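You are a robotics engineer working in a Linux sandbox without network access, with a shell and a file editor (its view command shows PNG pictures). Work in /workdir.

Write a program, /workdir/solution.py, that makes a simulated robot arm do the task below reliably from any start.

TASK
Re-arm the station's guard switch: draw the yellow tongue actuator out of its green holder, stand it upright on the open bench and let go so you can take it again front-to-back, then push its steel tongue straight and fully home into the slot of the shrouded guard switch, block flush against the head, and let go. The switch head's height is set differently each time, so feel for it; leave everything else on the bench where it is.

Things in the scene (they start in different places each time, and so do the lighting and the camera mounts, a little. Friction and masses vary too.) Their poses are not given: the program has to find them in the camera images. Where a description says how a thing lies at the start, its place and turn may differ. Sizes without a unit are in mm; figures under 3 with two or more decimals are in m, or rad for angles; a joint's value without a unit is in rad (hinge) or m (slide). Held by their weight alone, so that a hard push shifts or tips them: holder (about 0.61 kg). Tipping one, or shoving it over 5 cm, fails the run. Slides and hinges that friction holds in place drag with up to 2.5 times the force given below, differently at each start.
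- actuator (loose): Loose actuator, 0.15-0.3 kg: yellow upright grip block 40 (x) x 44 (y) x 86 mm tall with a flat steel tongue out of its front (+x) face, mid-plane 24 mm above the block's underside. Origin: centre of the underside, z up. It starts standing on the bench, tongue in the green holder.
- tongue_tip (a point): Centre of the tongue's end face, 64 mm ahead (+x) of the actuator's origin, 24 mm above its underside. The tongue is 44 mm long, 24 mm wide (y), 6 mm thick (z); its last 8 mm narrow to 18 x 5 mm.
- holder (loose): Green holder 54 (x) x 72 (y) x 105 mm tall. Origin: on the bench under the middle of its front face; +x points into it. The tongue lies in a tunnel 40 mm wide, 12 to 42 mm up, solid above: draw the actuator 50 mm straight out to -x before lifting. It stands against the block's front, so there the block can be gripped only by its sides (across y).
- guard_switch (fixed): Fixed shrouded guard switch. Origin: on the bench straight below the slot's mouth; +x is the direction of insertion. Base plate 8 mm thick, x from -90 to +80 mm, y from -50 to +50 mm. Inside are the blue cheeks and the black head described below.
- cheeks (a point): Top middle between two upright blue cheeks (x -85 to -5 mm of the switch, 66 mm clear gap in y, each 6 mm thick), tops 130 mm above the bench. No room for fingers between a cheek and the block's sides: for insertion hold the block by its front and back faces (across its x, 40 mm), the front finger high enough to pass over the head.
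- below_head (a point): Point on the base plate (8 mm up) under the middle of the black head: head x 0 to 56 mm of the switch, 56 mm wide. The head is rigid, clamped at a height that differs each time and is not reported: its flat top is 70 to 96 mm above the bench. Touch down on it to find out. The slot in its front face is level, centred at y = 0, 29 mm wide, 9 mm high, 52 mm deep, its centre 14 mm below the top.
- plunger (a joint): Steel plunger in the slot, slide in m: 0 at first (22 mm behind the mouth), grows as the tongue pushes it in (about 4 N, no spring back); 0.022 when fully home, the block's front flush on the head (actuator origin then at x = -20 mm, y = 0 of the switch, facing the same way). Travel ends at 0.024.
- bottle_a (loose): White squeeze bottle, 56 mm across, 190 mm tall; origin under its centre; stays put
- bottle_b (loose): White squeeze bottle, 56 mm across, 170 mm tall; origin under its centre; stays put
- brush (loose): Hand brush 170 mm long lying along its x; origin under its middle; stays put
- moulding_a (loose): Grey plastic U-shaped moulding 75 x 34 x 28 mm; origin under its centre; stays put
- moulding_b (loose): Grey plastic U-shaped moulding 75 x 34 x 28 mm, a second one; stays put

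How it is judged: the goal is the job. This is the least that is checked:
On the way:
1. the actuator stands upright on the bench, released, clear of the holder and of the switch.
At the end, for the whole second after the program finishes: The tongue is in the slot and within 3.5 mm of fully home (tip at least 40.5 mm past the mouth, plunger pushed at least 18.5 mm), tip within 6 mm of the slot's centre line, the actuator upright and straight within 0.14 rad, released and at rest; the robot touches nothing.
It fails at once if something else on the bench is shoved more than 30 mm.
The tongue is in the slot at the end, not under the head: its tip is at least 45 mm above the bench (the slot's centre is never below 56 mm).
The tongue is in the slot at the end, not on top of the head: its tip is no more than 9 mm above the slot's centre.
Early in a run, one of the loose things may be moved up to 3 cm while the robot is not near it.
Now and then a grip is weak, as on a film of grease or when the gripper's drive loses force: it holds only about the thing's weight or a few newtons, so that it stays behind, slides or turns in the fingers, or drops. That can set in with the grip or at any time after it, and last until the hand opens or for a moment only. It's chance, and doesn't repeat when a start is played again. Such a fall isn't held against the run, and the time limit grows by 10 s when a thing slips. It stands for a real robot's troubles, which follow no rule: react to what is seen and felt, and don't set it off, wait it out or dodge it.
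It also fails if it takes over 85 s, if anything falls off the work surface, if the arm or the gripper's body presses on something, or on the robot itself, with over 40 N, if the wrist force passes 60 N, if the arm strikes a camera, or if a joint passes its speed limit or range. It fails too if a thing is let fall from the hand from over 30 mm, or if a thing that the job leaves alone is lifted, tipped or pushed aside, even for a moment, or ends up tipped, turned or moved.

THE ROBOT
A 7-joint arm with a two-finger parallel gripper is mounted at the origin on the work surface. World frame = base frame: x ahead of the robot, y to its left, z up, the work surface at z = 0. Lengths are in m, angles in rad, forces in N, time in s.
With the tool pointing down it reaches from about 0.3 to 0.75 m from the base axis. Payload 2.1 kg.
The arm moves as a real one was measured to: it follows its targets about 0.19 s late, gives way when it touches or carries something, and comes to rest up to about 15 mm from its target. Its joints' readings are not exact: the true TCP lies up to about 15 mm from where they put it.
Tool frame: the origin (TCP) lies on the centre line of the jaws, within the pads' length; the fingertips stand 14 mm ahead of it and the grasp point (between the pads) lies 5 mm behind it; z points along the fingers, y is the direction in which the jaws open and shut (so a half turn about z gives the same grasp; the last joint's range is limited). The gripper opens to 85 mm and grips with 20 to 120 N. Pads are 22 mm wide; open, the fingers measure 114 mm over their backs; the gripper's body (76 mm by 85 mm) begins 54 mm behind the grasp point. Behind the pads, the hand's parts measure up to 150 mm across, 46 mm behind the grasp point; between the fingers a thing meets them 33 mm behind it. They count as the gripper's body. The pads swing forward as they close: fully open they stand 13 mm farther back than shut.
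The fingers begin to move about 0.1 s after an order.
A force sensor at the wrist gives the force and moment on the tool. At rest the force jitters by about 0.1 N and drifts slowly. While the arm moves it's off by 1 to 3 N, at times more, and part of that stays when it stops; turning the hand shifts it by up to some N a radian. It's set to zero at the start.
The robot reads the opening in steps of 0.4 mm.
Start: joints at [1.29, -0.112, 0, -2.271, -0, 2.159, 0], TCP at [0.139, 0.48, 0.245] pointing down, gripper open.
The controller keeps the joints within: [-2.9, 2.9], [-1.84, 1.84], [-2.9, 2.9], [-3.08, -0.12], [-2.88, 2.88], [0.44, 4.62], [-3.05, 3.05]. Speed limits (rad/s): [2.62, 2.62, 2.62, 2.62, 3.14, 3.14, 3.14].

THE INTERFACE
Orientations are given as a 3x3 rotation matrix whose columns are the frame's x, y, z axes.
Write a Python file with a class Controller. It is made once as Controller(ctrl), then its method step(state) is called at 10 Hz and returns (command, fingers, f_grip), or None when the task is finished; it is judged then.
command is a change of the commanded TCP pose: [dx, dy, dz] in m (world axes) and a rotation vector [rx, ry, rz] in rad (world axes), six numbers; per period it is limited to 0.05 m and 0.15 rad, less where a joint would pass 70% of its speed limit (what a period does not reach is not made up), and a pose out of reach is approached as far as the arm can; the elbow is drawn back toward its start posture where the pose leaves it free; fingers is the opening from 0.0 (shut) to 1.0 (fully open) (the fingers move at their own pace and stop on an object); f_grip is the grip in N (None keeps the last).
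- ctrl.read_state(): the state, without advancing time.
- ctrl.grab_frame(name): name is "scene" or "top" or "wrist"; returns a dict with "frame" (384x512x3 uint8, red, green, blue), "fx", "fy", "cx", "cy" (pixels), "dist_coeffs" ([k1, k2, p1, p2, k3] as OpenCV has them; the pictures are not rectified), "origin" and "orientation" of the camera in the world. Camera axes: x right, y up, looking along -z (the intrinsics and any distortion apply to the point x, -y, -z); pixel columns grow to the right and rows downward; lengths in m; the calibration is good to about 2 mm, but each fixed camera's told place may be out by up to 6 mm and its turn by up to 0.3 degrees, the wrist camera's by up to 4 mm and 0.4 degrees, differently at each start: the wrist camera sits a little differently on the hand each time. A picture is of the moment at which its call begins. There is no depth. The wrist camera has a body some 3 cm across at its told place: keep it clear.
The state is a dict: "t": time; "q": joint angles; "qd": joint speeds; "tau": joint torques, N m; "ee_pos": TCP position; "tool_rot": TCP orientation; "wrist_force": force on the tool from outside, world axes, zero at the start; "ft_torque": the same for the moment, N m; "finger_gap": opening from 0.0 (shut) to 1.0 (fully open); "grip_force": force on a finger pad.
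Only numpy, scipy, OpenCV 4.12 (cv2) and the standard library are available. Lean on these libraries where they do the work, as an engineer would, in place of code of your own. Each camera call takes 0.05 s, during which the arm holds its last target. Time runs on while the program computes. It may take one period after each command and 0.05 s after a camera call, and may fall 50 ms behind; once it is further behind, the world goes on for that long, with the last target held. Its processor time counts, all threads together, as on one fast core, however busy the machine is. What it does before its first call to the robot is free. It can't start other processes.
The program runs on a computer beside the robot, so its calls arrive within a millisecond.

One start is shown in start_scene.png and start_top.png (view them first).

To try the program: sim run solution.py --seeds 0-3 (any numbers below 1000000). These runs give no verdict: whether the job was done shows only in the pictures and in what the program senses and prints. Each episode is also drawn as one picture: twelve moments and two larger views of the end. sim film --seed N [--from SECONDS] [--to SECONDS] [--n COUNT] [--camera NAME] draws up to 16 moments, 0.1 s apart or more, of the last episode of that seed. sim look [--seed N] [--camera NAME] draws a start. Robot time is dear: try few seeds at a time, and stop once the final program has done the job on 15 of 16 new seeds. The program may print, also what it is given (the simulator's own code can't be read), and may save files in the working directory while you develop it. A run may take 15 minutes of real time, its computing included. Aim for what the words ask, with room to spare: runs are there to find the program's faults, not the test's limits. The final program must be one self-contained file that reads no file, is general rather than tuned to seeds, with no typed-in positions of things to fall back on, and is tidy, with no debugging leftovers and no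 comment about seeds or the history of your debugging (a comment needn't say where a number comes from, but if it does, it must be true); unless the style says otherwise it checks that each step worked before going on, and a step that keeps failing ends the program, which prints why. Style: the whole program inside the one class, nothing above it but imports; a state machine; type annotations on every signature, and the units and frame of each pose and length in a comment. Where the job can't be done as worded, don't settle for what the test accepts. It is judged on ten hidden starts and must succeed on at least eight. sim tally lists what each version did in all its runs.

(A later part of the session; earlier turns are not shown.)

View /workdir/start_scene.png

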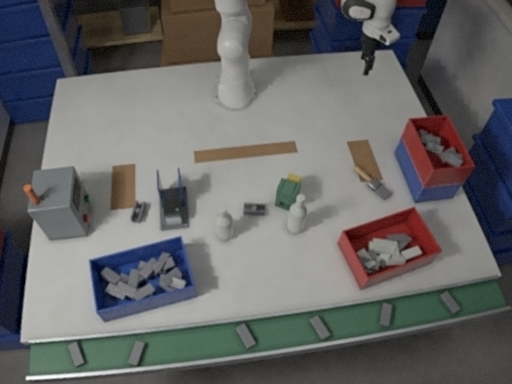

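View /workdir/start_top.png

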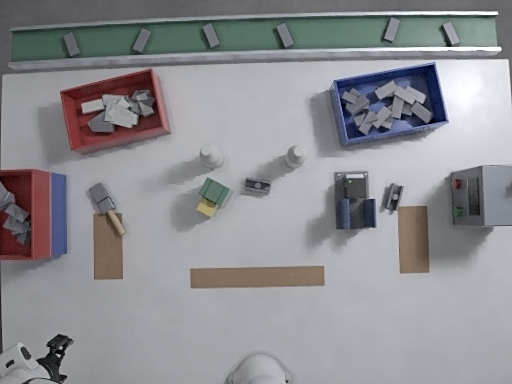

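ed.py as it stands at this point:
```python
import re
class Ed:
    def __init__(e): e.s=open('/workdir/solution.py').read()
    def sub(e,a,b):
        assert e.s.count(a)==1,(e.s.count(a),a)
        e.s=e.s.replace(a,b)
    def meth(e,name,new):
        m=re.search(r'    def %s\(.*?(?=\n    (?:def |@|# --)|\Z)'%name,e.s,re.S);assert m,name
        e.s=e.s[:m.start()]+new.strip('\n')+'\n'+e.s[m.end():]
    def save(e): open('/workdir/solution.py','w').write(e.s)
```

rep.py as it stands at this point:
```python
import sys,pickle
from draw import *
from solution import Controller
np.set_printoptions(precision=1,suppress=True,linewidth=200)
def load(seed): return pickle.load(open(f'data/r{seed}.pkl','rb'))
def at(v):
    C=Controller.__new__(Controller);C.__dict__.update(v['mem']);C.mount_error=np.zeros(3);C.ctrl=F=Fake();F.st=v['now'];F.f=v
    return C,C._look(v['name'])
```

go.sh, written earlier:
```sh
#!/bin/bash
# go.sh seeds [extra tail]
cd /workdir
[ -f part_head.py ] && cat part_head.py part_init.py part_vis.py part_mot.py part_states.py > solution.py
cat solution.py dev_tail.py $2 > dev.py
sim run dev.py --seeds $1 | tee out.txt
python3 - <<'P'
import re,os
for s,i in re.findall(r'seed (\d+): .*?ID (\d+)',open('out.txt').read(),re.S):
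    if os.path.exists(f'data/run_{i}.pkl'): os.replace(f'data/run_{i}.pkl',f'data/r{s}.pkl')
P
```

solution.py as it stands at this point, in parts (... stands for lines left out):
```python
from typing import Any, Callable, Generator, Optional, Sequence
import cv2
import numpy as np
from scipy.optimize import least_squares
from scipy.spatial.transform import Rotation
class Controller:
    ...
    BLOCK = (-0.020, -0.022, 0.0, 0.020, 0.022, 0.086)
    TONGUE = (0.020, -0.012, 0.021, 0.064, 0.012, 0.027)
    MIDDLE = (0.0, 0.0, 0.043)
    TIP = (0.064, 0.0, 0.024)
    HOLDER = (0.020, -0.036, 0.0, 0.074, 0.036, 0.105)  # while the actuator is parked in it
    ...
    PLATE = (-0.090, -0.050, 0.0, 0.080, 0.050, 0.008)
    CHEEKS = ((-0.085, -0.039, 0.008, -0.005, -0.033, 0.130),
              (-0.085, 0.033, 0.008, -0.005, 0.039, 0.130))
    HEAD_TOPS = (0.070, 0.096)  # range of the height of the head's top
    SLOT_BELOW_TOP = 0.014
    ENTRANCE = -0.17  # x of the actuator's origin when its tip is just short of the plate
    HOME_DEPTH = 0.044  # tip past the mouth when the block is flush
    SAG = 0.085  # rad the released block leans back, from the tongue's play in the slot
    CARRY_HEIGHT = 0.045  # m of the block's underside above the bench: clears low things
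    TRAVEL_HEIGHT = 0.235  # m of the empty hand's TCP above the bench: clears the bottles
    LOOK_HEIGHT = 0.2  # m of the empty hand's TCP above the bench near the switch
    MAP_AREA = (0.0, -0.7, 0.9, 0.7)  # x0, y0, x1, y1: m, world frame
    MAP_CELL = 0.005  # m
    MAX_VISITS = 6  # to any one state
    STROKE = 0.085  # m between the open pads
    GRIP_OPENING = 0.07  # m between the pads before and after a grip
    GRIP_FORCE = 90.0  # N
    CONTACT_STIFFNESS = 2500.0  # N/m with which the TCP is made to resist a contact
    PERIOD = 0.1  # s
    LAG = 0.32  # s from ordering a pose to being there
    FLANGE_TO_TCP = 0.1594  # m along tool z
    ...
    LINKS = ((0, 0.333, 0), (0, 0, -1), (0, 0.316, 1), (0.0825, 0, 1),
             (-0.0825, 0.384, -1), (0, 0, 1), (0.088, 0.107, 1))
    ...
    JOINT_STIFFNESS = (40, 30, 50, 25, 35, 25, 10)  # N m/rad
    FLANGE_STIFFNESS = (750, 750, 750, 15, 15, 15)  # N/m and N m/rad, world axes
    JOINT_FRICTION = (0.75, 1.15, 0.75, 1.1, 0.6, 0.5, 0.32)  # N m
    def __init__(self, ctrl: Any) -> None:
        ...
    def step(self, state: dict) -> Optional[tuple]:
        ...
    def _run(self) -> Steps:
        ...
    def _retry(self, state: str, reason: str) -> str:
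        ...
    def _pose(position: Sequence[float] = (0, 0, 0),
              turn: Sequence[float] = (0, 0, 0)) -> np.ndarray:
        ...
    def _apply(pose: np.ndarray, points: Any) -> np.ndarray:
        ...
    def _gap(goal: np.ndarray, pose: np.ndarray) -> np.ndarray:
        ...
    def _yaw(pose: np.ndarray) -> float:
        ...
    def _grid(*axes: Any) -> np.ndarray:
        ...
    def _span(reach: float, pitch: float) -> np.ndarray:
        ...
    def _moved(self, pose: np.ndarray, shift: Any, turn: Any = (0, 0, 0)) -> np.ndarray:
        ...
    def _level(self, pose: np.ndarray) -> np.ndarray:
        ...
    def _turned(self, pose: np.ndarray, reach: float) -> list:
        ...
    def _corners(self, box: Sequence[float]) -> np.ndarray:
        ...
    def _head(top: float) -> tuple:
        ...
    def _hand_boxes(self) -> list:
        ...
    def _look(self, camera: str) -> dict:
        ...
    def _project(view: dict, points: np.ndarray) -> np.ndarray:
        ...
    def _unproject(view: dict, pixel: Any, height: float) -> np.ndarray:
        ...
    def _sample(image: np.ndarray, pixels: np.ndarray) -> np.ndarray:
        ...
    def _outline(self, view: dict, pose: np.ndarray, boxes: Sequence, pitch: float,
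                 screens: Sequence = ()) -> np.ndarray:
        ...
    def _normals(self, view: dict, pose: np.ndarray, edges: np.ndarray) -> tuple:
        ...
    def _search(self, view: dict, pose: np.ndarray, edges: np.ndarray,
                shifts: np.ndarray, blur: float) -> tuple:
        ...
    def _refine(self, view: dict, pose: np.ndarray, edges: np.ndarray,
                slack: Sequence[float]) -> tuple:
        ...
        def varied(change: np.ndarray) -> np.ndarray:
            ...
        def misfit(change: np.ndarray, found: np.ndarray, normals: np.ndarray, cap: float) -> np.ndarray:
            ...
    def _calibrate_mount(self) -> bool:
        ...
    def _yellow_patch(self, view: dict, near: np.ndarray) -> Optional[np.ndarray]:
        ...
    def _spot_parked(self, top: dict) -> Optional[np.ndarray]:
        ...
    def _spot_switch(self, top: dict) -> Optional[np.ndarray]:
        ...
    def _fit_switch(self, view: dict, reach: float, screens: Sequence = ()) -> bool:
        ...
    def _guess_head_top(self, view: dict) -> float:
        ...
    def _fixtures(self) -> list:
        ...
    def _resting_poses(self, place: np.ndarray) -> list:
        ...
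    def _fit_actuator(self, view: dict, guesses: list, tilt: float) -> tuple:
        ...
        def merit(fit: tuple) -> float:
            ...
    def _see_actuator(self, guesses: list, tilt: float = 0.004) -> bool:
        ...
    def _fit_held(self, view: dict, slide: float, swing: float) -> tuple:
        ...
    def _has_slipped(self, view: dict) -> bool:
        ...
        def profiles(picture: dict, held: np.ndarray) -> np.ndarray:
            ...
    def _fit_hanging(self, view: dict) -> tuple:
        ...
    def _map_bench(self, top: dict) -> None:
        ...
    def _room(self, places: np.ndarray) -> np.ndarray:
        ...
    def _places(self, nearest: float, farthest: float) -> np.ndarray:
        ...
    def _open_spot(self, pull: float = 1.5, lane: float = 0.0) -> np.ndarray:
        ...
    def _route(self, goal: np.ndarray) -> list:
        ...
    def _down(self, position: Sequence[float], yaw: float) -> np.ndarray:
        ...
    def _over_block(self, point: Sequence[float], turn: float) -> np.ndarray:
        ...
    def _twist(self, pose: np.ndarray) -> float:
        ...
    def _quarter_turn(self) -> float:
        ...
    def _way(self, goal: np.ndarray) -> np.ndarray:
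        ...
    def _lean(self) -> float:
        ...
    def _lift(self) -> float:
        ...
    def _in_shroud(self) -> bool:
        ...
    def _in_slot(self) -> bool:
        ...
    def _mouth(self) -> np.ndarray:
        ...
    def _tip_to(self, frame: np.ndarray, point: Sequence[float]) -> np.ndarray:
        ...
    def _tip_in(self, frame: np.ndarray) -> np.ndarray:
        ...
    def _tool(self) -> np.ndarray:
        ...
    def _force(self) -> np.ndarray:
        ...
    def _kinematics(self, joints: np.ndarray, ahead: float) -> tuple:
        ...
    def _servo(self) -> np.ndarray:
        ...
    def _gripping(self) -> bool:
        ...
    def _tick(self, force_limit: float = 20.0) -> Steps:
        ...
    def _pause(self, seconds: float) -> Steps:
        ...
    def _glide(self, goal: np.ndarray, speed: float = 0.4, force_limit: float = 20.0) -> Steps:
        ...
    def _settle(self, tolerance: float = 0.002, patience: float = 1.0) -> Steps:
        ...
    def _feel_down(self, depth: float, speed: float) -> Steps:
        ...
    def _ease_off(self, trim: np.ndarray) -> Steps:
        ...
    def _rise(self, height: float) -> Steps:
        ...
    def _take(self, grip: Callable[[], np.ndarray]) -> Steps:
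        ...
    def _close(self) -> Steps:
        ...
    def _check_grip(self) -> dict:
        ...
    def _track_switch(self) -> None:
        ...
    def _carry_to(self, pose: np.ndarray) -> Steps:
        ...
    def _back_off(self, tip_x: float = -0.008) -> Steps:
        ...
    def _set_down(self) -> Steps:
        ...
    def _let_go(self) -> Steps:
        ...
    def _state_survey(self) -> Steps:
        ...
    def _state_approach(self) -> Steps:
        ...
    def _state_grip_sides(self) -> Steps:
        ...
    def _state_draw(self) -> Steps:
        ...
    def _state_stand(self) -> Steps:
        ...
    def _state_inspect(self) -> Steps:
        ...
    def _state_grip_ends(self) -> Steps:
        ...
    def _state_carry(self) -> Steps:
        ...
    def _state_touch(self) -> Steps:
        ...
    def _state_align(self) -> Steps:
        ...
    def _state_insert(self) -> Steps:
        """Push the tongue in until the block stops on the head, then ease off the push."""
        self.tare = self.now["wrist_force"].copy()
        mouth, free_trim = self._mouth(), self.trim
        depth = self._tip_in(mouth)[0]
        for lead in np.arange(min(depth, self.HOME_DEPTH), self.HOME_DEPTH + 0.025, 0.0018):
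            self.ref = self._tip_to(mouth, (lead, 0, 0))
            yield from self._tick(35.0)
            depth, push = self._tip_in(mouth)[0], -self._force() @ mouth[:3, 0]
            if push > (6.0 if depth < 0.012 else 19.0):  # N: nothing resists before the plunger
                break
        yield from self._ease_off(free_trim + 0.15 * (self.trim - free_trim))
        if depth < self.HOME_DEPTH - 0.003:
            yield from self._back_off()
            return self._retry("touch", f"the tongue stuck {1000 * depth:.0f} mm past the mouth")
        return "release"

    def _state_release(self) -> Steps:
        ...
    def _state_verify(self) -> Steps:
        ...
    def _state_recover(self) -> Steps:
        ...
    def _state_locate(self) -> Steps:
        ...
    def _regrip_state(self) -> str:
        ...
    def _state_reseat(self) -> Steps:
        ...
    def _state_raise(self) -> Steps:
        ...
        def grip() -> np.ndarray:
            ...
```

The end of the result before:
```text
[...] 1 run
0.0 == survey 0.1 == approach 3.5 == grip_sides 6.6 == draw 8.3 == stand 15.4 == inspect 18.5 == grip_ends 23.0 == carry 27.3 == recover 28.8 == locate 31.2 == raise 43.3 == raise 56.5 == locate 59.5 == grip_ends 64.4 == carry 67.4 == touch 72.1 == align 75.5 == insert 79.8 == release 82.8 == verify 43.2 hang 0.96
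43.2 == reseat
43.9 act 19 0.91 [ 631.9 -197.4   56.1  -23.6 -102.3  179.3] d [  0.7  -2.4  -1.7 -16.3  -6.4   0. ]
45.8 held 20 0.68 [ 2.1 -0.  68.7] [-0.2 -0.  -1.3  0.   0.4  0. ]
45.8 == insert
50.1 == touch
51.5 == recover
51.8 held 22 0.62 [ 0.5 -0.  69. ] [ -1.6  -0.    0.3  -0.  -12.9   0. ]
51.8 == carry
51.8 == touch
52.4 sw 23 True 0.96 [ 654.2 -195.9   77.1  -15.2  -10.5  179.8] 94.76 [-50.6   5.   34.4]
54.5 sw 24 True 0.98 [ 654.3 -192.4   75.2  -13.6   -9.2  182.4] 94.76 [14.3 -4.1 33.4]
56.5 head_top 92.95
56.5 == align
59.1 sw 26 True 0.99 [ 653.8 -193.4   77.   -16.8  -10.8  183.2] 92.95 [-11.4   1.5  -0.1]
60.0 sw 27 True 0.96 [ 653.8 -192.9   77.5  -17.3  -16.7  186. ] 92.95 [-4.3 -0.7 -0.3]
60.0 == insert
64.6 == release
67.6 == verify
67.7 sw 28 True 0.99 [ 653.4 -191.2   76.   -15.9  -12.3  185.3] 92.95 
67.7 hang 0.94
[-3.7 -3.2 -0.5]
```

```bash
cd /workdir; sed -i 's/if depth < self.HOME_DEPTH - 0.003:/if depth < self.HOME_DEPTH - 0.006:  # the camera judges the last millimetres/' solution.py; wc solution.py; awk 'length>120{print FILENAME":"NR": "length}' solution.py; sed -n 1,125p solution.py; sed -n '/-- planning/,/-- states/p' solution.py
```

```bash
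cd /workdir; sed -n '/-- states/,$p' solution.py
```

```text
 1074  7117 60122 solution.py
from typing import Any, Callable, Generator, Optional, Sequence

import cv2
import numpy as np
from scipy.optimize import least_squares
from scipy.spatial.transform import Rotation


class Controller:
    """Re-arms the guard switch.

    A state machine: each `_state_*` method is a generator that yields once per
    control period and returns the name of the next state.

    Lengths are in m, angles in rad, forces in N and times in s. A pose is a 4x4
    matrix that maps its own frame into the world (base) frame unless a comment
    names another parent. A box is (x0, y0, z0, x1, y1, z1) in its owner's frame.
    """

    Steps = Generator[None, None, Any]  # a motion: yields each period, returns its result

    # Actuator frame, m.
    BLOCK = (-0.020, -0.022, 0.0, 0.020, 0.022, 0.086)
    TONGUE = (0.020, -0.012, 0.021, 0.064, 0.012, 0.027)
    MIDDLE = (0.0, 0.0, 0.043)
    TIP = (0.064, 0.0, 0.024)
    HOLDER = (0.020, -0.036, 0.0, 0.074, 0.036, 0.105)  # while the actuator is parked in it
    # Switch frame, m.
    PLATE = (-0.090, -0.050, 0.0, 0.080, 0.050, 0.008)
    CHEEKS = ((-0.085, -0.039, 0.008, -0.005, -0.033, 0.130),
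              (-0.085, 0.033, 0.008, -0.005, 0.039, 0.130))
    HEAD_TOPS = (0.070, 0.096)  # range of the height of the head's top
    SLOT_BELOW_TOP = 0.014
    ENTRANCE = -0.17  # x of the actuator's origin when its tip is just short of the plate
    HOME_DEPTH = 0.044  # tip past the mouth when the block is flush
    SAG = 0.085  # rad the released block leans back, from the tongue's play in the slot

    CARRY_HEIGHT = 0.045  # m of the block's underside above the bench: clears low things
    TRAVEL_HEIGHT = 0.235  # m of the empty hand's TCP above the bench: clears the bottles
    LOOK_HEIGHT = 0.2  # m of the empty hand's TCP above the bench near the switch
    MAP_AREA = (0.0, -0.7, 0.9, 0.7)  # x0, y0, x1, y1: m, world frame
    MAP_CELL = 0.005  # m
    MAX_VISITS = 6  # to any one state

    STROKE = 0.085  # m between the open pads
    GRIP_OPENING = 0.07  # m between the pads before and after a grip
    GRIP_FORCE = 90.0  # N
    CONTACT_STIFFNESS = 2500.0  # N/m with which the TCP is made to resist a contact
    PERIOD = 0.1  # s
    LAG = 0.32  # s from ordering a pose to being there
    FLANGE_TO_TCP = 0.1594  # m along tool z
    # Modified Denavit-Hartenberg rows of the arm: a (m), d (m), alpha (quarter turns).
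    LINKS = ((0, 0.333, 0), (0, 0, -1), (0, 0.316, 1), (0.0825, 0, 1),
             (-0.0825, 0.384, -1), (0, 0, 1), (0.088, 0.107, 1))
    # Approximate model of the arm's give, used to cancel its joints' friction.
    JOINT_STIFFNESS = (40, 30, 50, 25, 35, 25, 10)  # N m/rad
    FLANGE_STIFFNESS = (750, 750, 750, 15, 15, 15)  # N/m and N m/rad, world axes
    JOINT_FRICTION = (0.75, 1.15, 0.75, 1.1, 0.6, 0.5, 0.32)  # N m

    def __init__(self, ctrl: Any) -> None:
        self.ctrl = ctrl
        self.now = ctrl.read_state()
        self.ref = self._tool()  # TCP pose wanted
        self.sent = self._tool()  # TCP pose ordered
        self.trim = np.zeros(6)  # learnt offset of the order: m and rad, world axes
        self.rub = np.zeros(7)  # direction of each joint's friction, -1 to 1
        self.history = [(self.now["t"] - age, self.ref, self.trim) for age in (1.0, self.PERIOD)]
        self.tare = np.zeros(3)  # wrist force with nothing touched: N, world axes
        self.opening = self.STROKE  # m
        self.mount_error = np.zeros(3)  # wrist camera, true minus told place: m, tool frame
        self.yellow_hue = 0.0  # hue that parts the block's yellow from the tape's brown
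        self.clearance = np.zeros((1, 1), np.float32)  # m to the nearest thing, over MAP_AREA
        self.parked = np.eye(4)  # pose of the actuator in its holder
        self.actuator = np.eye(4)  # pose where the actuator was last known to be
        self.switch = np.eye(4)  # pose of the switch
        self.head_top = float(np.mean(self.HEAD_TOPS))  # m, switch frame
        self.slot_height = 0.0  # as felt: m, world frame
        self.held: Optional[np.ndarray] = None  # pose of the gripped actuator, tool frame
        self.held_width = 0.0  # m
        self.held_view: dict = {}  # wrist view in which `held` was measured
        self.shaken = False  # the present grip has faltered before
        self.stood = False  # the actuator has been stood on the open bench and let go
        self.inspected = False  # the wrist camera has measured the switch
        self.state = "survey"
        self.interrupted = ""  # the state that was last cut short
        self.visits: dict = {}
        self.machine = self._run()

    def step(self, state: dict) -> Optional[tuple]:
        """Advance the state machine by one control period."""
        self.now = state
        try:
            next(self.machine)
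        except StopIteration:
            return None
        return self._servo(), self.opening / self.STROKE, self.GRIP_FORCE

    def _run(self) -> Steps:
        """Run the states. A slip or an unexpected contact interrupts one and leads to recovery."""
        while self.state != "end":
            self.visits[self.state] = self.visits.get(self.state, 0) + 1
            if self.visits[self.state] > self.MAX_VISITS:
                print(f"Giving up: '{self.state}' was tried {self.MAX_VISITS} times, for the reasons above.")
                return
            try:
                self.state = yield from getattr(self, f"_state_{self.state}")()
            except InterruptedError as trouble:
                self.interrupted = self.state
                self.state = self._retry("recover", f"{trouble} during '{self.state}'")

    def _retry(self, state: str, reason: str) -> str:
        """Report a failed check and name the state to go on with."""
        print(f"{self.now['t']:.1f} s: {reason}; going to '{state}'.")
        return state

    # ------------------------------------------------------------------ geometry

    @staticmethod
    def _pose(position: Sequence[float] = (0, 0, 0),
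              turn: Sequence[float] = (0, 0, 0)) -> np.ndarray:
        """Pose from a position (m) and a rotation vector (rad) in the parent frame."""
        pose = np.eye(4)
        pose[:3, :3] = Rotation.from_rotvec(turn).as_matrix()
        pose[:3, 3] = position
        return pose
    # ------------------------------------------------------------------ planning

    def _map_bench(self, top: dict) -> None:
        """Map the free room on the bench: any outline but that of the flat tape is a thing."""
        brown = ((top["hue"] > 0.25) & (top["hue"] < self.yellow_hue)).astype(np.uint8)
        tape = cv2.morphologyEx(brown, cv2.MORPH_OPEN, np.ones((13, 13), np.uint8))
        tape_rim = cv2.morphologyEx(tape, cv2.MORPH_GRADIENT, np.ones((9, 9), np.uint8))
        things = cv2.dilate(((top["contrast"] > 0.035) & (tape_rim == 0)).astype(np.uint8), None)
        x0, y0, x1, y1 = self.MAP_AREA
        x, y = np.meshgrid(np.arange(x0, x1, self.MAP_CELL), np.arange(y0, y1, self.MAP_CELL))
        free = self._sample(1 - things, self._project(top, np.dstack([x, y, 0 * x])))
        self.clearance = cv2.distanceTransform(free, cv2.DIST_L2, 5) * self.MAP_CELL

    def _room(self, places: np.ndarray) -> np.ndarray:
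        """Distance (m) to the nearest thing from a 2-D table of world x, y places (m)."""
        return self._sample(self.clearance, (places - self.MAP_AREA[:2]) / self.MAP_CELL)

    def _places(self, nearest: float, farthest: float) -> np.ndarray:
        """World x, y places (m) whose distance from the base axis is within a range (m)."""
        places = self._grid(np.arange(0.15, farthest, 0.015), self._span(farthest, 0.015))
        radius = np.linalg.norm(places, axis=1)
        return places[(radius > nearest) & (radius < farthest)]

    def _open_spot(self, pull: float = 1.5, lane: float = 0.0) -> np.ndarray:
        """World x, y (m) of a roomy place near the hand. Pull weighs its distance from the
        switch; the room must extend a lane (m) to the arm's left and right."""
        places = self._places(0.35 + lane / 4, 0.6)
        sideways = places[:, ::-1] * (1, -1) / np.linalg.norm(places, axis=1, keepdims=True)
        room = self._room(places + np.linspace(-lane, lane, 5)[:, None, None] * sideways).min(0)
        entrance = self._apply(self.switch, (self.ENTRANCE, 0, 0))[:2]
        cost = (np.linalg.norm(places - self.ref[:2, 3], axis=1)
                + pull * np.linalg.norm(places - entrance, axis=1) + 15 * np.maximum(0.115 - room, 0))
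        return places[cost.argmin()]

    def _route(self, goal: np.ndarray) -> list:
        """TCP poses leading to a goal pose at carrying height, round the things on the bench."""
        start, end = self.ref[:2, 3], goal[:2, 3]
        vias = np.vstack([(start + end) / 2, self._places(0.3, 0.65)])
        shares = np.linspace(0, 1, 20)[:, None]
        cost, lengths = 0.03 * (np.arange(len(vias)) > 0), []
        for anchor in (start, end):
            leg = anchor + shares * (vias[:, None] - anchor)
            squeeze = (np.maximum(0.11 - self._room(leg), 0) ** 2
                       + np.maximum(0.31 - np.linalg.norm(leg, axis=2), 0) ** 2)
            lengths.append(np.linalg.norm(vias - anchor, axis=1))
            cost += lengths[-1] * (1 + 3000 * squeeze.mean(1))
        best = cost.argmin()
        if best == 0:
            return [goal]
        share = lengths[0][best] / (lengths[0][best] + lengths[1][best])
        via = self._moved(self.ref, *np.split(share * self._way(goal), 2))
        via[:2, 3] = vias[best]
        return [via, goal]

    def _down(self, position: Sequence[float], yaw: float) -> np.ndarray:
        """Pose of the tool pointing down, at a position (m) and yaw (rad) in a parent frame."""
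        return self._pose(position, (0, 0, yaw)) @ self._pose(turn=(np.pi, 0, 0))

    def _over_block(self, point: Sequence[float], turn: float) -> np.ndarray:
        """TCP pose pointing down at a point (m) and yaw (rad) of the standing actuator's frame."""
        return self._level(self.actuator) @ self._down(point, turn)

    def _twist(self, pose: np.ndarray) -> float:
        """About the last joint's angle (rad) at a TCP pose that points down."""
        return float(np.angle(complex(*pose[:2, 3]) / complex(*pose[:2, 0])))

    def _quarter_turn(self) -> float:
        """Yaw (rad, actuator frame) of the front-to-back grip that turns the last joint least."""
        return min((-np.pi / 2, np.pi / 2), key=lambda turn: max(
            abs(self._twist(pose @ self._pose(turn=(0, 0, turn))))
            for pose in (self.actuator, self.switch @ self._pose((self.ENTRANCE, 0, 0)))))

    def _way(self, goal: np.ndarray) -> np.ndarray:
        """Shift (m) and turn (rad), world axes, from `ref` to a TCP pose: the long way round
        if the short way would run the last joint into its limit."""
        way = self._gap(goal, self.ref)
        slew = np.angle(complex(*goal[:2, 3]) / complex(*self.ref[:2, 3]))
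        if abs(slew - self._twist(goal) + self._twist(self.ref) - way[5]) > np.pi:
            way[3:] *= 1 - 2 * np.pi / np.linalg.norm(way[3:])
        return way

    def _lean(self) -> float:
        """Angle (rad) between the actuator's z axis and the vertical."""
        return float(np.arccos(np.clip(self.actuator[2, 2], -1, 1)))

    def _lift(self) -> float:
        """Height (m) of the held block's lowest corner above the bench or the switch's plate."""
        ground = self.switch[2, 3] + self.PLATE[5] if self._in_shroud() else self.parked[2, 3]
        return float(self._apply(self._tool() @ self.held, self._corners(self.BLOCK))[:, 2].min() - ground)

    def _in_shroud(self) -> bool:
        """Whether the actuator, or just its tongue, is between the cheeks."""
        x, y, _ = self._apply(np.linalg.inv(self.switch) @ self.actuator, self.MIDDLE)
        return bool(-0.15 < x < 0.0 and abs(y) < 0.033)

    def _in_slot(self) -> bool:
        """Whether the actuator's tip is inside the head."""
        x, y, z = self._apply(np.linalg.inv(self._mouth()) @ self.actuator, self.TIP)
        return bool(self._in_shroud() and x > 0.005 and abs(y) < 0.012 and abs(z) < 0.014)

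    def _mouth(self) -> np.ndarray:
        """Pose of the centre of the slot's mouth: where it is seen, at the height felt."""
        mouth = self.switch @ self._pose((0, 0, self.head_top - self.SLOT_BELOW_TOP))
        mouth[2, 3] = self.slot_height
        return mouth

    def _tip_to(self, frame: np.ndarray, point: Sequence[float]) -> np.ndarray:
        """TCP pose that lines the actuator up with a frame, its tip at a point (m) of that frame."""
        return frame @ self._pose(np.subtract(point, self.TIP)) @ np.linalg.inv(self.held)

    def _tip_in(self, frame: np.ndarray) -> np.ndarray:
        """Present position (m) of the held tongue's tip in a frame."""
        return self._apply(np.linalg.inv(frame) @ self._tool() @ self.held, self.TIP)

    # -------------------------------------------------------------------- motion

    def _tool(self) -> np.ndarray:
        """TCP pose as the joints read it."""
        pose = self._pose(self.now["ee_pos"])
        pose[:3, :3] = self.now["tool_rot"]
        return pose

    def _force(self) -> np.ndarray:
        """Contact force on the tool: N, world axes."""
        return self.now["wrist_force"] - self.tare

    def _kinematics(self, joints: np.ndarray, ahead: float) -> tuple:
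        """Pose and Jacobian (world axes) of the point `ahead` (m) of the flange along tool z."""
        pose, frames = np.eye(4), []
        for (a, d, alpha), angle in zip(self.LINKS, joints):
            pose = pose @ self._pose((a, 0, 0), (alpha * np.pi / 2, 0, 0)) @ self._pose((0, 0, d), (0, 0, angle))
            frames.append(pose)
        pose = pose @ self._pose((0, 0, ahead))
        axes, origins = np.array(frames)[:, :3, 2], np.array(frames)[:, :3, 3]
        return pose, np.c_[np.cross(axes, pose[:3, 3] - origins), axes].T

    def _servo(self) -> np.ndarray:
        """The command that makes the TCP follow `ref` despite sag and joint friction,
        yielding to contact like a spring."""
        due = self.now["t"] - self.LAG
        while len(self.history) > 2 and self.history[1][0] <= due:
            self.history.pop(0)
        (t0, ref0, trim0), (t1, ref1, trim1) = self.history[:2]
        share = min((due - t0) / (t1 - t0), 1.0)
        error = (1 - share) * self._gap(ref0, self._tool()) + share * self._gap(ref1, self._tool())
        error[:3] += (self._force() - np.clip(self._force(), -3.0, 3.0)) / self.CONTACT_STIFFNESS
        advance = self._gap(self.ref, self.history[-1][1])
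        gain = 0.3 / (1 + np.linalg.norm(advance[:3]) / 0.01 + np.linalg.norm(advance[3:]) / 0.04)
        trim = self.trim + gain * (error + trim0 + share * (trim1 - trim0) - self.trim)
        limit = np.repeat((0.04, 0.15), 3)
        self.trim = np.clip(trim, -limit, limit)
        self.history.append((self.ctrl.read_state()["t"], self.ref, self.trim))

        jacobian = self._kinematics(self.now["q"], self.FLANGE_TO_TCP)[1]
        flange = self._kinematics(self.now["q"], 0.0)[1]
        stiffness = np.diag(self.JOINT_STIFFNESS) + flange.T @ np.diag(self.FLANGE_STIFFNESS) @ flange
        inverse = np.linalg.pinv(jacobian)
        elbow_drift = (np.eye(7) - inverse @ jacobian) @ self.now["qd"] * self.PERIOD
        self.rub = np.clip(self.rub + (inverse @ (advance + 0.3 * error) + elbow_drift) / 0.001, -1, 1)
        offset = self.trim + jacobian @ np.linalg.solve(stiffness, self.rub * self.JOINT_FRICTION)

        command = self._gap(self._moved(self.ref, offset[:3], offset[3:]), self.sent)
        command /= max(1.0, np.linalg.norm(command[:3]) / 0.049, np.linalg.norm(command[3:]) / 0.149)
        self.sent = self._moved(self.sent, command[:3], command[3:])
        return command

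    def _gripping(self) -> bool:
        """Whether the fingers still stand as far apart as when they took the block."""
        return abs(self.now["finger_gap"] * self.STROKE - self.held_width) < 0.005

    def _tick(self, force_limit: float = 20.0) -> Steps:
        """Let one period pass; interrupt on a failing grip or a force (N) growing past the limit."""
        before = np.linalg.norm(self._force())
        yield
        if self.held is not None:
            if not self._gripping():
                raise InterruptedError("the grip was lost")
            self.actuator = self._tool() @ self.held
            if self.state in ("draw", "stand", "carry") and self.now["grip_force"] < self.GRIP_FORCE / 2:
                raise InterruptedError("the grip weakened")
        if np.linalg.norm(self._force()) > max(force_limit, before + 0.5):
            raise InterruptedError("the hand met something")

    def _pause(self, seconds: float) -> Steps:
        """Hold still for a time (s)."""
        for _ in range(round(seconds / self.PERIOD)):
            yield

    def _glide(self, goal: np.ndarray, speed: float = 0.4, force_limit: float = 20.0) -> Steps:
        """Lead the TCP straight to a pose, smoothly, at up to a speed (m/s)."""
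        start, way = self.ref, self._way(goal)
        distance, angle = np.linalg.norm(way.reshape(2, 3), axis=1)
        seconds = max(1.5 * distance / speed, np.sqrt(6 * distance),
                      1.2 * angle, np.sqrt(angle), 1.8 * np.linalg.norm(way[3:5]))
        for phase in np.linspace(0, 1, int(seconds / self.PERIOD) + 2)[1:]:
            self.ref = self._moved(start, *np.split(phase * phase * (3 - 2 * phase) * way, 2))
            yield from self._tick(force_limit)

    def _settle(self, tolerance: float = 0.002, patience: float = 1.0) -> Steps:
        """Wait, for up to a time (s), until the TCP stays within a tolerance (m) of `ref`."""
        calm = 0
        for count in range(round(patience / self.PERIOD)):
            yield from self._tick()
            distance, angle = np.linalg.norm(self._gap(self.ref, self._tool()).reshape(2, 3), axis=1)
            calm = calm + 1 if max(distance, 0.1 * angle) < tolerance else 0
            if calm >= 2 and count >= 2:
                return

    def _feel_down(self, depth: float, speed: float) -> Steps:
        """Sink by up to a depth (m) at a speed (m/s); return whether something bore up."""
        self.tare = self.now["wrist_force"].copy()
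        for _ in range(round(depth / speed / self.PERIOD)):
            self.ref = self._moved(self.ref, (0, 0, -speed * self.PERIOD))
            yield from self._tick(40.0)
            if self._force()[2] > 3.0:
                self.ref = self._moved(self.ref, (0, 0, self.now["ee_pos"][2] - self.ref[2, 3]))
                return True
        return False

    def _ease_off(self, trim: np.ndarray) -> Steps:
        """Stay put and stop pressing, by going back to a trim (m and rad) learnt in free air."""
        self.ref, self.trim = self._tool(), trim
        self.history = [(time, self.ref, trim) for time, _, _ in self.history]
        yield from self._pause(0.4)

    def _rise(self, height: float) -> Steps:
        """Lift the TCP straight up to at least a height (m, world frame)."""
        if self.ref[2, 3] < height:
            yield from self._glide(self._moved(self.ref, (0, 0, height - self.ref[2, 3])))

    # ------------------------------------------------------------------ handling

    def _take(self, grip: Callable[[], np.ndarray]) -> Steps:
        """Stop short of a grip (the TCP pose for the actuator as last seen), look again, go in and close."""
        self.opening = self.GRIP_OPENING
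        yield from self._glide(grip() @ self._pose((0, 0, -0.06)))
        yield from self._settle()
        if not self._see_actuator(self._turned(self.actuator, 0.2)):
            raise InterruptedError("the actuator is not below the hand")
        if np.linalg.norm((np.linalg.inv(self.ref) @ grip())[:2, 3]) > 0.005:
            yield from self._glide(grip() @ self._pose((0, 0, -0.06)))
        self.tare = self.now["wrist_force"].copy()
        yield from self._glide(grip(), 0.1, force_limit=10.0)
        yield from self._settle()
        yield from self._close()

    def _close(self) -> Steps:
        """Close the fingers on the block and measure how it sits in the hand."""
        self.opening = 0.0
        yield from self._pause(0.3)
        for _ in range(12):
            before = self.now["finger_gap"]
            yield
            if before - self.now["finger_gap"] < 0.003:
                break
        held = np.linalg.inv(self._tool()) @ self.actuator
        axis = np.abs(held[1, :3]).argmax()
        self.held_width = self.now["finger_gap"] * self.STROKE
        if abs(self.held_width - (self.BLOCK[3 + axis] - self.BLOCK[axis])) > 0.004:
            raise InterruptedError(f"the fingers closed to {1000 * self.held_width:.0f} mm")
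        # Closing squares the block to the pads and centres it between them.
        held = self._pose(turn=np.cross(held[:3, axis] * np.sign(held[1, axis]), (0, 1, 0))) @ held
        self.held = self._moved(held, (0, -held[1, 3], 0))
        self.held_view = self._look("wrist")
        quality, self.held = self._fit_held(self.held_view, 0.006, 0.0)
        self.shaken = False
        if quality < 0.45:
            raise InterruptedError("the actuator is not where it should be in the hand")

    def _check_grip(self) -> dict:
        """Interrupt if the wrist view shows that the block has moved in the hand; return that view."""
        view = self._look("wrist")
        if self._has_slipped(view):
            raise InterruptedError("the actuator slipped in the fingers")
        return view

    def _track_switch(self) -> None:
        """Check the grip, and correct the switch's pose for the play in the arm's joints."""
        self._fit_switch(self._check_grip(), 0.009, [(self.actuator, (self.BLOCK, self.TONGUE))])

    def _carry_to(self, pose: np.ndarray) -> Steps:
        """Lift the actuator, see that it came along, and carry it over free bench to a pose."""
        yield from self._glide(self._moved(self.ref, (0, 0, max(self.CARRY_HEIGHT - self._lift(), 0))), 0.08)
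        yield from self._settle(0.006)
        self._check_grip()
        for goal in self._route(pose @ np.linalg.inv(self.held)):
            yield from self._glide(goal, 0.2)
        yield from self._settle(0.003)
        self._check_grip()

    def _back_off(self, tip_x: float = -0.008) -> Steps:
        """Draw the held actuator straight back until its tip is at an x (m, switch frame)."""
        distance = self._tip_in(self.switch)[0] - tip_x
        if distance > 0:
            self.ref = self._tool()
            goal = self._moved(self.ref, self.switch[:3, :3] @ (-distance, 0, 0.001))
            yield from self._glide(goal, 0.08, force_limit=35.0)
            yield from self._settle(0.002, 2.0)

    def _set_down(self) -> Steps:
        """Lower the held actuator until it is borne; return whether that was felt."""
        if self._lift() > 0.02:
            yield from self._glide(self._moved(self.ref, (0, 0, 0.018 - self._lift())), 0.08)
            yield from self._settle(0.003)
        return (yield from self._feel_down(max(self._lift(), 0.0) + 0.022, 0.016))

    def _let_go(self) -> Steps:
        """Open the fingers well clear of the block."""
        self.held = None
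        self.opening = self.GRIP_OPENING
        yield from self._pause(0.3)
        yield from self._settle(0.003)

    # -------------------------------------------------------------------- states
```

```text
    # -------------------------------------------------------------------- states

    def _state_survey(self) -> Steps:
        """Calibrate the wrist camera; find the actuator, the switch and the free bench."""
        yield
        if not self._calibrate_mount():
            return self._retry("survey", "the wrist camera does not show the fingertips")
        top = self._look("top")
        parked, switch = self._spot_parked(top), self._spot_switch(top)
        if parked is None or switch is None:
            return self._retry("survey", "the top camera does not show both actuator and switch")
        self.actuator, self.parked, self.switch = parked, parked, switch
        self._map_bench(top)
        return "approach"

    def _state_approach(self) -> Steps:
        """Hover over the holder and find the actuator with the wrist camera."""
        yield from self._glide(self._over_block((0, 0, self.TRAVEL_HEIGHT), 0.0))
        yield from self._settle(0.006)
        if not self._see_actuator(self._turned(self.actuator, 0.5)):
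            return self._retry("locate", "the actuator is not where the top camera saw it")
        self.parked = self._level(self.actuator)
        return "grip_sides"

    def _state_grip_sides(self) -> Steps:
        """Grip the block across its y, a little behind its middle to stay off the holder."""
        yield from self._take(lambda: self._over_block((-0.006, 0, 0.067), 0.0))
        return "draw"

    def _state_draw(self) -> Steps:
        """Draw the tongue straight out of the holder, just skimming the bench."""
        drawn = -(np.linalg.inv(self.parked) @ self.actuator)[0, 3]
        if 0.066 > drawn > -0.03:
            pull = self.parked[:3, :3] @ (drawn - 0.066, 0, 0.003)
            yield from self._glide(self._moved(self.ref, pull), 0.08, force_limit=12.0)
            yield from self._settle(0.004)
        self._check_grip()
        return "stand"

    def _state_stand(self) -> Steps:
        """Stand the actuator on the open bench, facing the way the switch does, and let go."""
        spot = (*self._open_spot(), self.parked[2, 3] + self.CARRY_HEIGHT)
        yield from self._carry_to(self._pose(spot, (0, 0, self._yaw(self.switch))))
        if not (yield from self._set_down()):
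            raise InterruptedError("the bench was not felt")
        yield from self._let_go()
        self.stood = True
        return "inspect"

    def _state_inspect(self) -> Steps:
        """Measure the switch with the empty hand posed as it will be for the insertion."""
        yield from self._rise(self.LOOK_HEIGHT)
        yield from self._glide(self.switch @ self._down((-0.035, 0, self.LOOK_HEIGHT), self._quarter_turn()))
        yield from self._settle(0.004)
        view = self._look("wrist")
        if not self._fit_switch(view, 0.03):
            return self._retry("inspect", "the wrist camera does not show the switch")
        self.head_top = self._guess_head_top(view)
        self.inspected = True
        return "grip_ends"

    def _state_grip_ends(self) -> Steps:
        """Grip the block front-to-back, high enough for the front finger to clear the head."""
        turn = self._quarter_turn()
        height = 0.075 if self._in_shroud() else 0.065  # the gripper's body must clear the cheeks
        yield from self._glide(self._over_block((0, 0, self.ref[2, 3] - self.actuator[2, 3]), turn))
        yield from self._take(lambda: self._over_block((0, 0, height), turn))
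        return "carry"

    def _state_carry(self) -> Steps:
        """Bring the actuator to the open end of the shroud, or clear of the head if inside it."""
        if self._in_shroud():
            yield from self._back_off()
        else:
            yield from self._carry_to(self.switch @ self._pose((self.ENTRANCE, 0, self.head_top - 0.011)))
        return "touch"

    def _state_touch(self) -> Steps:
        """Go in between the cheeks and lower the tongue onto the head to feel its height."""
        above = 0.013 + (self.head_top if self.visits["touch"] == 1 else self.HEAD_TOPS[1])
        for x in (-0.05, 0.014):  # tip, m, switch frame
            yield from self._glide(self._tip_to(self.switch, (x, 0, above)), 0.08, force_limit=12.0)
            yield from self._settle()
            self._track_switch()
        if not (yield from self._feel_down(above - self.HEAD_TOPS[0] + 0.012, 0.012)):
            raise InterruptedError("the head was not felt")
        self._check_grip()
        half_tongue = self.TIP[2] - self.TONGUE[2]
        top = self._tip_in(self.switch)[2] - half_tongue
        if not self.HEAD_TOPS[0] - 0.008 < top < self.HEAD_TOPS[1] + 0.008:
            raise InterruptedError("the touch came at a height the head cannot have")
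        self.head_top = top
        self.slot_height = self._tip_in(np.eye(4))[2] - half_tongue - self.SLOT_BELOW_TOP
        return "align"

    def _state_align(self) -> Steps:
        """Step back off the head and bring the tip down in front of the slot."""
        for point in ((0.012, 0, 0.026), (-0.011, 0, 0.024), (-0.011, 0, 0)):  # m, mouth frame
            yield from self._glide(self._tip_to(self._mouth(), point), 0.04)
        yield from self._settle()
        self._track_switch()
        yield from self._glide(self._tip_to(self._mouth(), (-0.004, 0, 0)), 0.02)
        yield from self._settle(0.001, 1.5)
        self._track_switch()
        return "insert"

    def _state_insert(self) -> Steps:
        """Push the tongue in until the block stops on the head, then ease off the push."""
        self.tare = self.now["wrist_force"].copy()
        mouth, free_trim = self._mouth(), self.trim
        depth = self._tip_in(mouth)[0]
        for lead in np.arange(min(depth, self.HOME_DEPTH), self.HOME_DEPTH + 0.025, 0.0018):
            self.ref = self._tip_to(mouth, (lead, 0, 0))
            yield from self._tick(35.0)
            depth, push = self._tip_in(mouth)[0], -self._force() @ mouth[:3, 0]
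            if push > (6.0 if depth < 0.012 else 19.0):  # N: nothing resists before the plunger
                break
        yield from self._ease_off(free_trim + 0.15 * (self.trim - free_trim))
        if depth < self.HOME_DEPTH - 0.006:  # the camera judges the last millimetres
            yield from self._back_off()
            return self._retry("touch", f"the tongue stuck {1000 * depth:.0f} mm past the mouth")
        return "release"

    def _state_release(self) -> Steps:
        """Open slowly, so that the rear finger lets the block settle, and lift the hand clear."""
        self.held = None
        for margin in np.linspace(0.002, 0.018, 9):  # m
            self.opening = self.held_width + margin
            yield
        yield from self._let_go()
        yield from self._glide(self._moved(self.ref, (0, 0, 0.075)), 0.1)
        yield from self._settle()
        return "verify"

    def _state_verify(self) -> Steps:
        """See that the actuator has stayed home, comparing it with the switch in one picture."""
        yield
        view = self._look("wrist")
        if not self._fit_switch(view, 0.009, [(self.actuator, [self.BLOCK])]):
            return self._retry("verify", "the wrist camera does not show the switch")
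        quality, pose = self._fit_hanging(view)
        if quality < 0.6:
            return self._retry("locate", "the actuator is not seen in the slot")
        self.actuator = pose
        depth = self._apply(np.linalg.inv(self.switch) @ pose, self.TIP)[0]
        if depth < self.HOME_DEPTH - 0.0035:
            return self._retry("reseat", f"the tip is seen only {1000 * depth:.1f} mm past the mouth")
        print(f"Done: the tip is seen {1000 * depth:.1f} mm past the mouth.")
        return "end"

    def _state_recover(self) -> Steps:
        """Go on if the grip faltered just once and holds well again. Otherwise put down
        whatever is still between the fingers, open the hand and get clear."""
        bumped = np.linalg.norm(self._force()) > 8.0
        if bumped:
            self.ref = self._tool()
        yield from self._pause(self.LAG)  # the arm comes to a stop
        standing = False
        if self.held is not None and self._gripping():
            self.held_view = self._look("wrist")
            quality, held = self._fit_held(self.held_view, 0.024, 0.0 if self._in_shroud() else 0.6)
            if quality > 0.5:
                self.held = held
            self.actuator = self._tool() @ self.held
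            firm = (quality > 0.5 and self.now["grip_force"] > 0.8 * self.GRIP_FORCE
                    and self._lean() < 0.08 and self.held[2, 3] < 0.078)
            resume = {"draw": "draw", "stand": "stand", "carry": "carry", "touch": "carry", "align": "carry"}
            if firm and not bumped and not self.shaken and self.interrupted in resume:
                self.shaken = True
                return resume[self.interrupted]
            if self._in_shroud():
                yield from self._back_off(self.ENTRANCE + self.TIP[0])
            elif self._room(self.actuator[None, None, :2, 3]).item() < 0.05 and self._lift() > 0.03:
                yield from self._glide(self._moved(self.ref, (*self._open_spot(0.0) - self.ref[:2, 3], 0)), 0.15)
            if 0.15 < self._lean() < 0.7 and self._lift() > 0.015:
                yield from self._glide(self._moved(self.ref, 0, np.cross(self.actuator[:3, 2], (0, 0, 1))))
            standing = (yield from self._set_down()) and quality > 0.5 and self._lean() < 0.12
        yield from self._let_go()
        yield from self._glide(self.ref @ self._pose((0, 0, -0.06)), 0.15)
        return self._regrip_state() if standing else "locate"

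    def _state_locate(self) -> Steps:
        """Find the actuator wherever and however it has come to rest, and pick the job up there."""
        yield from self._rise(self.LOOK_HEIGHT)
        place = self._apply(self.actuator, self.MIDDLE)
        for camera in ("wrist", "top", "scene"):
            view = self._look(camera)
            patch = self._yellow_patch(view, place * (1, 1, 0))
            if patch is not None:
                seen = self._unproject(view, patch, 0.05)
                place = seen if np.linalg.norm((seen - place)[:2]) > 0.04 else place
                break
        if not 0.25 < np.linalg.norm(place[:2]) < 0.78:
            return self._retry("end", "the actuator is out of the arm's reach")
        hover = self._down((*place[:2], self.TRAVEL_HEIGHT), self._yaw(self.ref))
        yield from self._glide(hover @ self._pose((0.02, 0, 0)))
        yield from self._settle(0.004)
        if not self._see_actuator(self._resting_poses(place), 0.05):
            return self._retry("locate", "the actuator cannot be made out")
        if self._in_slot():
            return "verify"
        return "raise" if self._lean() > 0.3 else self._regrip_state()

    def _regrip_state(self) -> str:
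        """The state that goes on with an actuator that stands free."""
        if self._lean() < 0.12:
            self.actuator = self._level(self.actuator)
        self.stood = self.stood or self._room(self.actuator[None, None, :2, 3]).item() > 0.1
        if not self.stood:
            return "grip_sides"
        return "grip_ends" if self.inspected else "inspect"

    def _state_reseat(self) -> Steps:
        """Take hold of an actuator that hangs in the slot short of home."""
        turn = self._quarter_turn()
        yield from self._take(lambda: self._over_block((0, 0, 0.067), turn))
        self.slot_height = self._tip_in(np.eye(4))[2]
        return "insert"

    def _state_raise(self) -> Steps:
        """Stand a toppled actuator up, the hand leaning by half the turn before and half after.
        Where the hand cannot lean so far, first lay it on the open bench, across the arm."""
        lean, place = self._lean(), self.actuator[:2, 3]
        lying = lean > 1.0  # otherwise it is propped on its tongue
        hold = (0, 0, 0.064)  # m, actuator frame
        x, y, _ = self._apply(np.linalg.inv(self.switch) @ self.actuator, hold)
        if -0.125 < x < 0.1 and abs(y) < 0.08:
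            return self._retry("end", "the actuator has toppled in the shroud, where the hand cannot right it")
        heading = float(np.arctan2(self.actuator[1, 2], self.actuator[0, 2]))  # toward its top
        across = np.sin(heading - np.arctan2(place[1], place[0]))
        lane = place + np.linspace(0.08, 0.2, 5)[:, None] * (np.cos(heading), np.sin(heading))
        roomy = self.visits["raise"] > 1 or self._room(lane[None]).min() > 0.06
        can_lean = not lying or (roomy and abs(across) > 0.85 and np.linalg.norm(place) > 0.33)
        righting = np.array([np.sin(heading), -np.cos(heading), 0]) * lean * can_lean  # rad, world axes
        yaw = heading if abs(self._twist(self._down((*place, 0), heading))) < 2.4 else heading + np.pi

        def grip() -> np.ndarray:
            point = self._apply(self.actuator, hold) + (0, 0, 0.007)
            return self._moved(self._down(point, yaw), 0, -righting / 2)

        yield from self._glide(self._down((*grip()[:2, 3], self.LOOK_HEIGHT), yaw))
        yield from self._take(grip)
        if lying:
            spot = self._open_spot(0.0, 0.16)
            swing = self._pose(turn=(0, 0, np.arctan2(spot[1], spot[0]) + np.copysign(np.pi / 2, across) - heading))
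            goal = swing @ self.ref
            goal[:3, 3] = (*spot, self.ref[2, 3] + self.CARRY_HEIGHT + 0.01)
            yield from self._carry_to(goal @ self.held)
            yield from self._glide(self._moved(self.ref, 0, self._apply(swing, righting)))
        else:
            yield from self._glide(self._moved(self.ref, (0, 0, 0.015), righting))
        yield from self._settle(0.004)
        yield from self._set_down()
        yield from self._let_go()
        yield from self._glide(self.ref @ self._pose((0, 0, -0.06)), 0.15)
        if can_lean:
            return "locate"
        yield from self._rise(0.13)
        return "raise"
```

```bash
cd /workdir; python3 - <<'E'
from ed import *
e=Ed()
e.sub("    CARRY_HEIGHT =","    DRAW = 0.057  # m along the actuator's -x: leaves the tip well clear of the holder\n    CARRY_HEIGHT =")
e.sub('''(-0.006, 0, 0.067), 0.0))
''','''(-0.006, 0, 0.067), 0.0))  # m, actuator frame
        if "draw" not in self.visits:
            self.parked = self._level(self.actuator)
''')
e.sub('''        self.shaken = False
        if quality < 0.45:
            raise InterruptedError("the actuator is not where it should be in the hand")
''','''        if quality < 0.45:
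            raise InterruptedError("the actuator is not where it should be in the hand")
        self.actuator, self.shaken = self._tool() @ self.held, False
''')
e.sub('''        drawn = -(np.linalg.inv(self.parked) @ self.actuator)[0, 3]
        if 0.066 > drawn > -0.03:
            pull = self.parked[:3, :3] @ (drawn - 0.066, 0, 0.003)
''','''        x, y = (np.linalg.inv(self.parked) @ self.actuator)[:2, 3]  # m from where it was parked
        if -self.DRAW < x < 0.03 and abs(y) < 0.05:
            pull = self._level(self.actuator)[:3, :3] @ (-x - self.DRAW, 0, 0.003)  # m, world axes
''')
e.sub('''            elif self._room(self.actuator[None, None, :2, 3]).item() < 0.05 and self._lift() > 0.03:
                yield from self._glide(self._moved(self.ref, (*self._open_spot(0.0) - self.ref[:2, 3], 0)), 0.15)
''','''            if self._room_around() < 0.04 and self._lift() > 0.03:  # m: it hangs over something
                for goal in self._route(self._moved(self.ref, (*self._open_spot(0.0) - self.ref[:2, 3], 0))):
                    yield from self._glide(goal, 0.15)
''')
e.sub("self._room(self.actuator[None, None, :2, 3]).item() > 0.1","self._room_around() > 0.1")
e.sub('''    def _places(''','''    def _room_around(self) -> float:
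        """Distance (m) from the actuator's origin to the nearest other thing."""
        return self._room(self.actuator[None, None, :2, 3]).item()

    def _places(''')
e.meth('_kinematics','''
    def _jacobian(self, ahead: float) -> np.ndarray:
        """Jacobian (world axes) of the point that lies a length (m) ahead of the flange along tool z."""
        pose, frames = np.eye(4), []
        for (a, d, alpha), angle in zip(self.LINKS, self.now["q"]):
            pose = pose @ self._pose((a, 0, 0), (alpha * np.pi / 2, 0, 0)) @ self._pose((0, 0, d), (0, 0, angle))
            frames.append(pose)
        axes, origins = np.array(frames)[:, :3, 2], np.array(frames)[:, :3, 3]
        return np.c_[np.cross(axes, self._apply(pose, (0, 0, ahead)) - origins), axes].T
''')
e.sub('''        jacobian = self._kinematics(self.now["q"], self.FLANGE_TO_TCP)[1]
        flange = self._kinematics(self.now["q"], 0.0)[1]
''','''        # Lean the order the way each joint has to turn, by what its friction would hold back.
        jacobian, flange = self._jacobian(self.FLANGE_TO_TCP), self._jacobian(0.0)
''')
e.sub('''        due = self.now["t"]''','''        # Learn the trim from the error (m and rad, world axes) against the pose that is due now.
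        due = self.now["t"]''')
e.sub("limit = np.repeat((0.04, 0.15), 3)","limit = np.repeat((0.04, 0.15), 3)  # m, rad")
e.sub('''        yield from self._glide(grip() @ self._pose((0, 0, -0.06)))
        yield from self._settle()
''','''        short = self._pose((0, 0, -self.STANDOFF))  # tool frame
        yield from self._glide(grip() @ short)
        yield from self._settle()
''')
e.sub("grip() @ self._pose((0, 0, -0.06))","grip() @ short")
assert e.s.count('''        yield from self._let_go()
        yield from self._glide(self.ref @ self._pose((0, 0, -0.06)), 0.15)
''')==2
e.s=e.s.replace("self._pose((0, 0, -0.06)), 0.15)","self._pose((0, 0, -self.STANDOFF)), 0.15)")
e.sub("    GRIP_FORCE =","    STANDOFF = 0.06  # m back along tool z from a grip: the fingertips are clear of the block\n    GRIP_FORCE =")
e.sub("else 0.065  # the gripper's body must clear the cheeks","else 0.065")
e.sub("        height = 0.075 if","        # TCP height, m, actuator frame; in the shroud the gripper's body must clear the cheeks.\n        height = 0.075 if")
e.sub('''        above = 0.013 +''','''        # Tip height, m, switch frame; a second try no longer trusts the camera's guess.
        above = 0.013 +''')
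e.sub("self.TIP[2] - self.TONGUE[2]\n","self.TIP[2] - self.TONGUE[2]  # m\n")
e.sub("self._tip_in(self.switch)[2] - half_tongue\n","self._tip_in(self.switch)[2] - half_tongue  # m, switch frame\n")
e.sub("        depth = self._tip_in(mouth)[0]\n","        depth = self._tip_in(mouth)[0]  # m, mouth frame\n")
e.sub("self.parked[2, 3] + self.CARRY_HEIGHT)\n","self.parked[2, 3] + self.CARRY_HEIGHT)  # m, world frame\n")
e.sub("        place = self._apply(self.actuator, self.MIDDLE)\n","        place = self._apply(self.actuator, self.MIDDLE)  # m, world frame\n")
e.sub("self._lean(), self.actuator[:2, 3]\n","self._lean(), self.actuator[:2, 3]  # rad; m, world frame\n")
e.sub("@ self.actuator, hold)\n","@ self.actuator, hold)  # m, switch frame\n")
e.sub("@ self.actuator, self.MIDDLE)\n","@ self.actuator, self.MIDDLE)  # m, switch frame\n")
e.sub("@ self.actuator, self.TIP)\n","@ self.actuator, self.TIP)  # m, mouth frame\n")
e.sub("@ pose, self.TIP)[0]\n","@ pose, self.TIP)[0]  # m, switch frame\n")
e.sub("self.held[2, 3] < 0.078)\n","self.held[2, 3] < 0.078)  # rad; m, tool frame\n")
e.save()
E
for s in $(seq 20 49); do sim look --seed $s --camera wrist; done | awk '{print $2}' > wl.txt; python3 - <<'E'
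from rep import *
D=pickle.load(open('data/s0.pkl','rb'))
for p in open('wl.txt'):
    F=Fake();F.st=D['st'];F.f=dict(D['wrist'],frame=cv2.imread(p.strip())[...,::-1].copy());C=Controller(F);o=C._refine;q=[]
    def r(*a): x=o(*a);q.append(x[0]);return x
    C._refine=r;C._calibrate_mount();print('%.2f'%q[0],C.mount_error*1000,end=' | ')
E
echo; ./go.sh 100-103
```

```text
0.73 [-1.1 -0.5  2.8] | 0.73 [ 0.1 -0.6  2.6] | 0.83 [-2.7 -0.3  0.1] | 0.71 [-2.2 -0.4  4.6] | 0.71 [ 1.8 -3.8 -0. ] | 0.73 [-3.1 -3.3  1.6] | 0.65 [-4.5 -1.5  2.3] | 0.83 [-0.8  1.6  0.3] | 0.69 [ 0.4 -2.5 -0.1] | 0.79 [-3.3 -0.5  3.3] | 0.79 [-3.6 -0.7 -0.3] | 0.77 [0.7 2.2 2. ] | 0.73 [-1.  -1.3  3.1] | 0.81 [ 2.6 -0.7  0.9] | 0.67 [-3.8 -2.3  2. ] | 0.83 [-3.8 -0.  -1.4] | 0.83 [-0.7  0.5 -0.2] | 0.83 [-2.1 -1.7 -0.8] | 0.69 [-3.3 -0.1  2.5] | 0.81 [0.3 0.9 1.4] | 0.69 [-1.9 -3.4 -1.5] | 0.67 [ 0.9 -0.8  4.4] | 0.73 [-1.7 -2.3  1.5] | 0.71 [ 1.6 -0.8  2.3] | 0.67 [-1.7 -3.3  4. ] | 0.71 [-3.3 -1.   0.4] | 0.83 [ 1.2 -1.   1.5] | 0.67 [ 0.2 -1.3 -1.2] | 0.79 [ 2.3 -3.3  0.3] | 0.81 [0.8 0.6 1.8] | 
seed 100: ran (44.18 s, 0.42 s of it while the program computed)
  peaks (forces smoothed over 0.04 s; joint_speed as a share of its limit): {'wrist_N': 20.67, 'joint_speed': 0.43}
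  printed:
    ID 98436
    Done: the tip is seen 41.9 mm past the mouth.
    FINAL [ 41.9   2.5   4.2  -0.4 -85.    5.7]
    WEAK []
seed 101: ran (45.03 s, 0.58 s of it while the program computed)
  peaks (forces smoothed over 0.04 s; joint_speed as a share of its limit): {'wrist_N': 20.78, 'joint_speed': 0.41}
  printed:
    ID 77282
    Done: the tip is seen 42.9 mm past the mouth.
    FINAL [ 42.9  -6.8   6.3   0.9 -85.1 -16.5]
    WEAK []
seed 102: ran (44.57 s, 0.62 s of it while the program computed)
  peaks (forces smoothed over 0.04 s; joint_speed as a share of its limit): {'wrist_N': 20.17, 'joint_speed': 0.29}
  printed:
    ID 25737
    Done: the tip is seen 41.5 mm past the mouth.
    FINAL [ 41.5  -0.8   2.1   0.2 -85.   -3.5]
    WEAK []
seed 103: ran (47.8 s, 0.65 s of it while the program computed)
  peaks (forces smoothed over 0.04 s; joint_speed as a share of its limit): {'wrist_N': 20.24, 'joint_speed': 0.4}
  printed:
    ID 33627
    Done: the tip is seen 41.4 mm past the mouth.
    FINAL [ 41.4  -1.9   0.2   0.2 -85.   -4.1]
    WEAK []
seed 100 drawn, picture: /workdir/pics/film_38_100.png
seed 101 drawn, picture: /workdir/pics/film_38_101.png
seed 102 drawn, picture: /workdir/pics/film_38_102.png
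seed 103 drawn, picture: /workdir/pics/film_38_103.png
4 run
```

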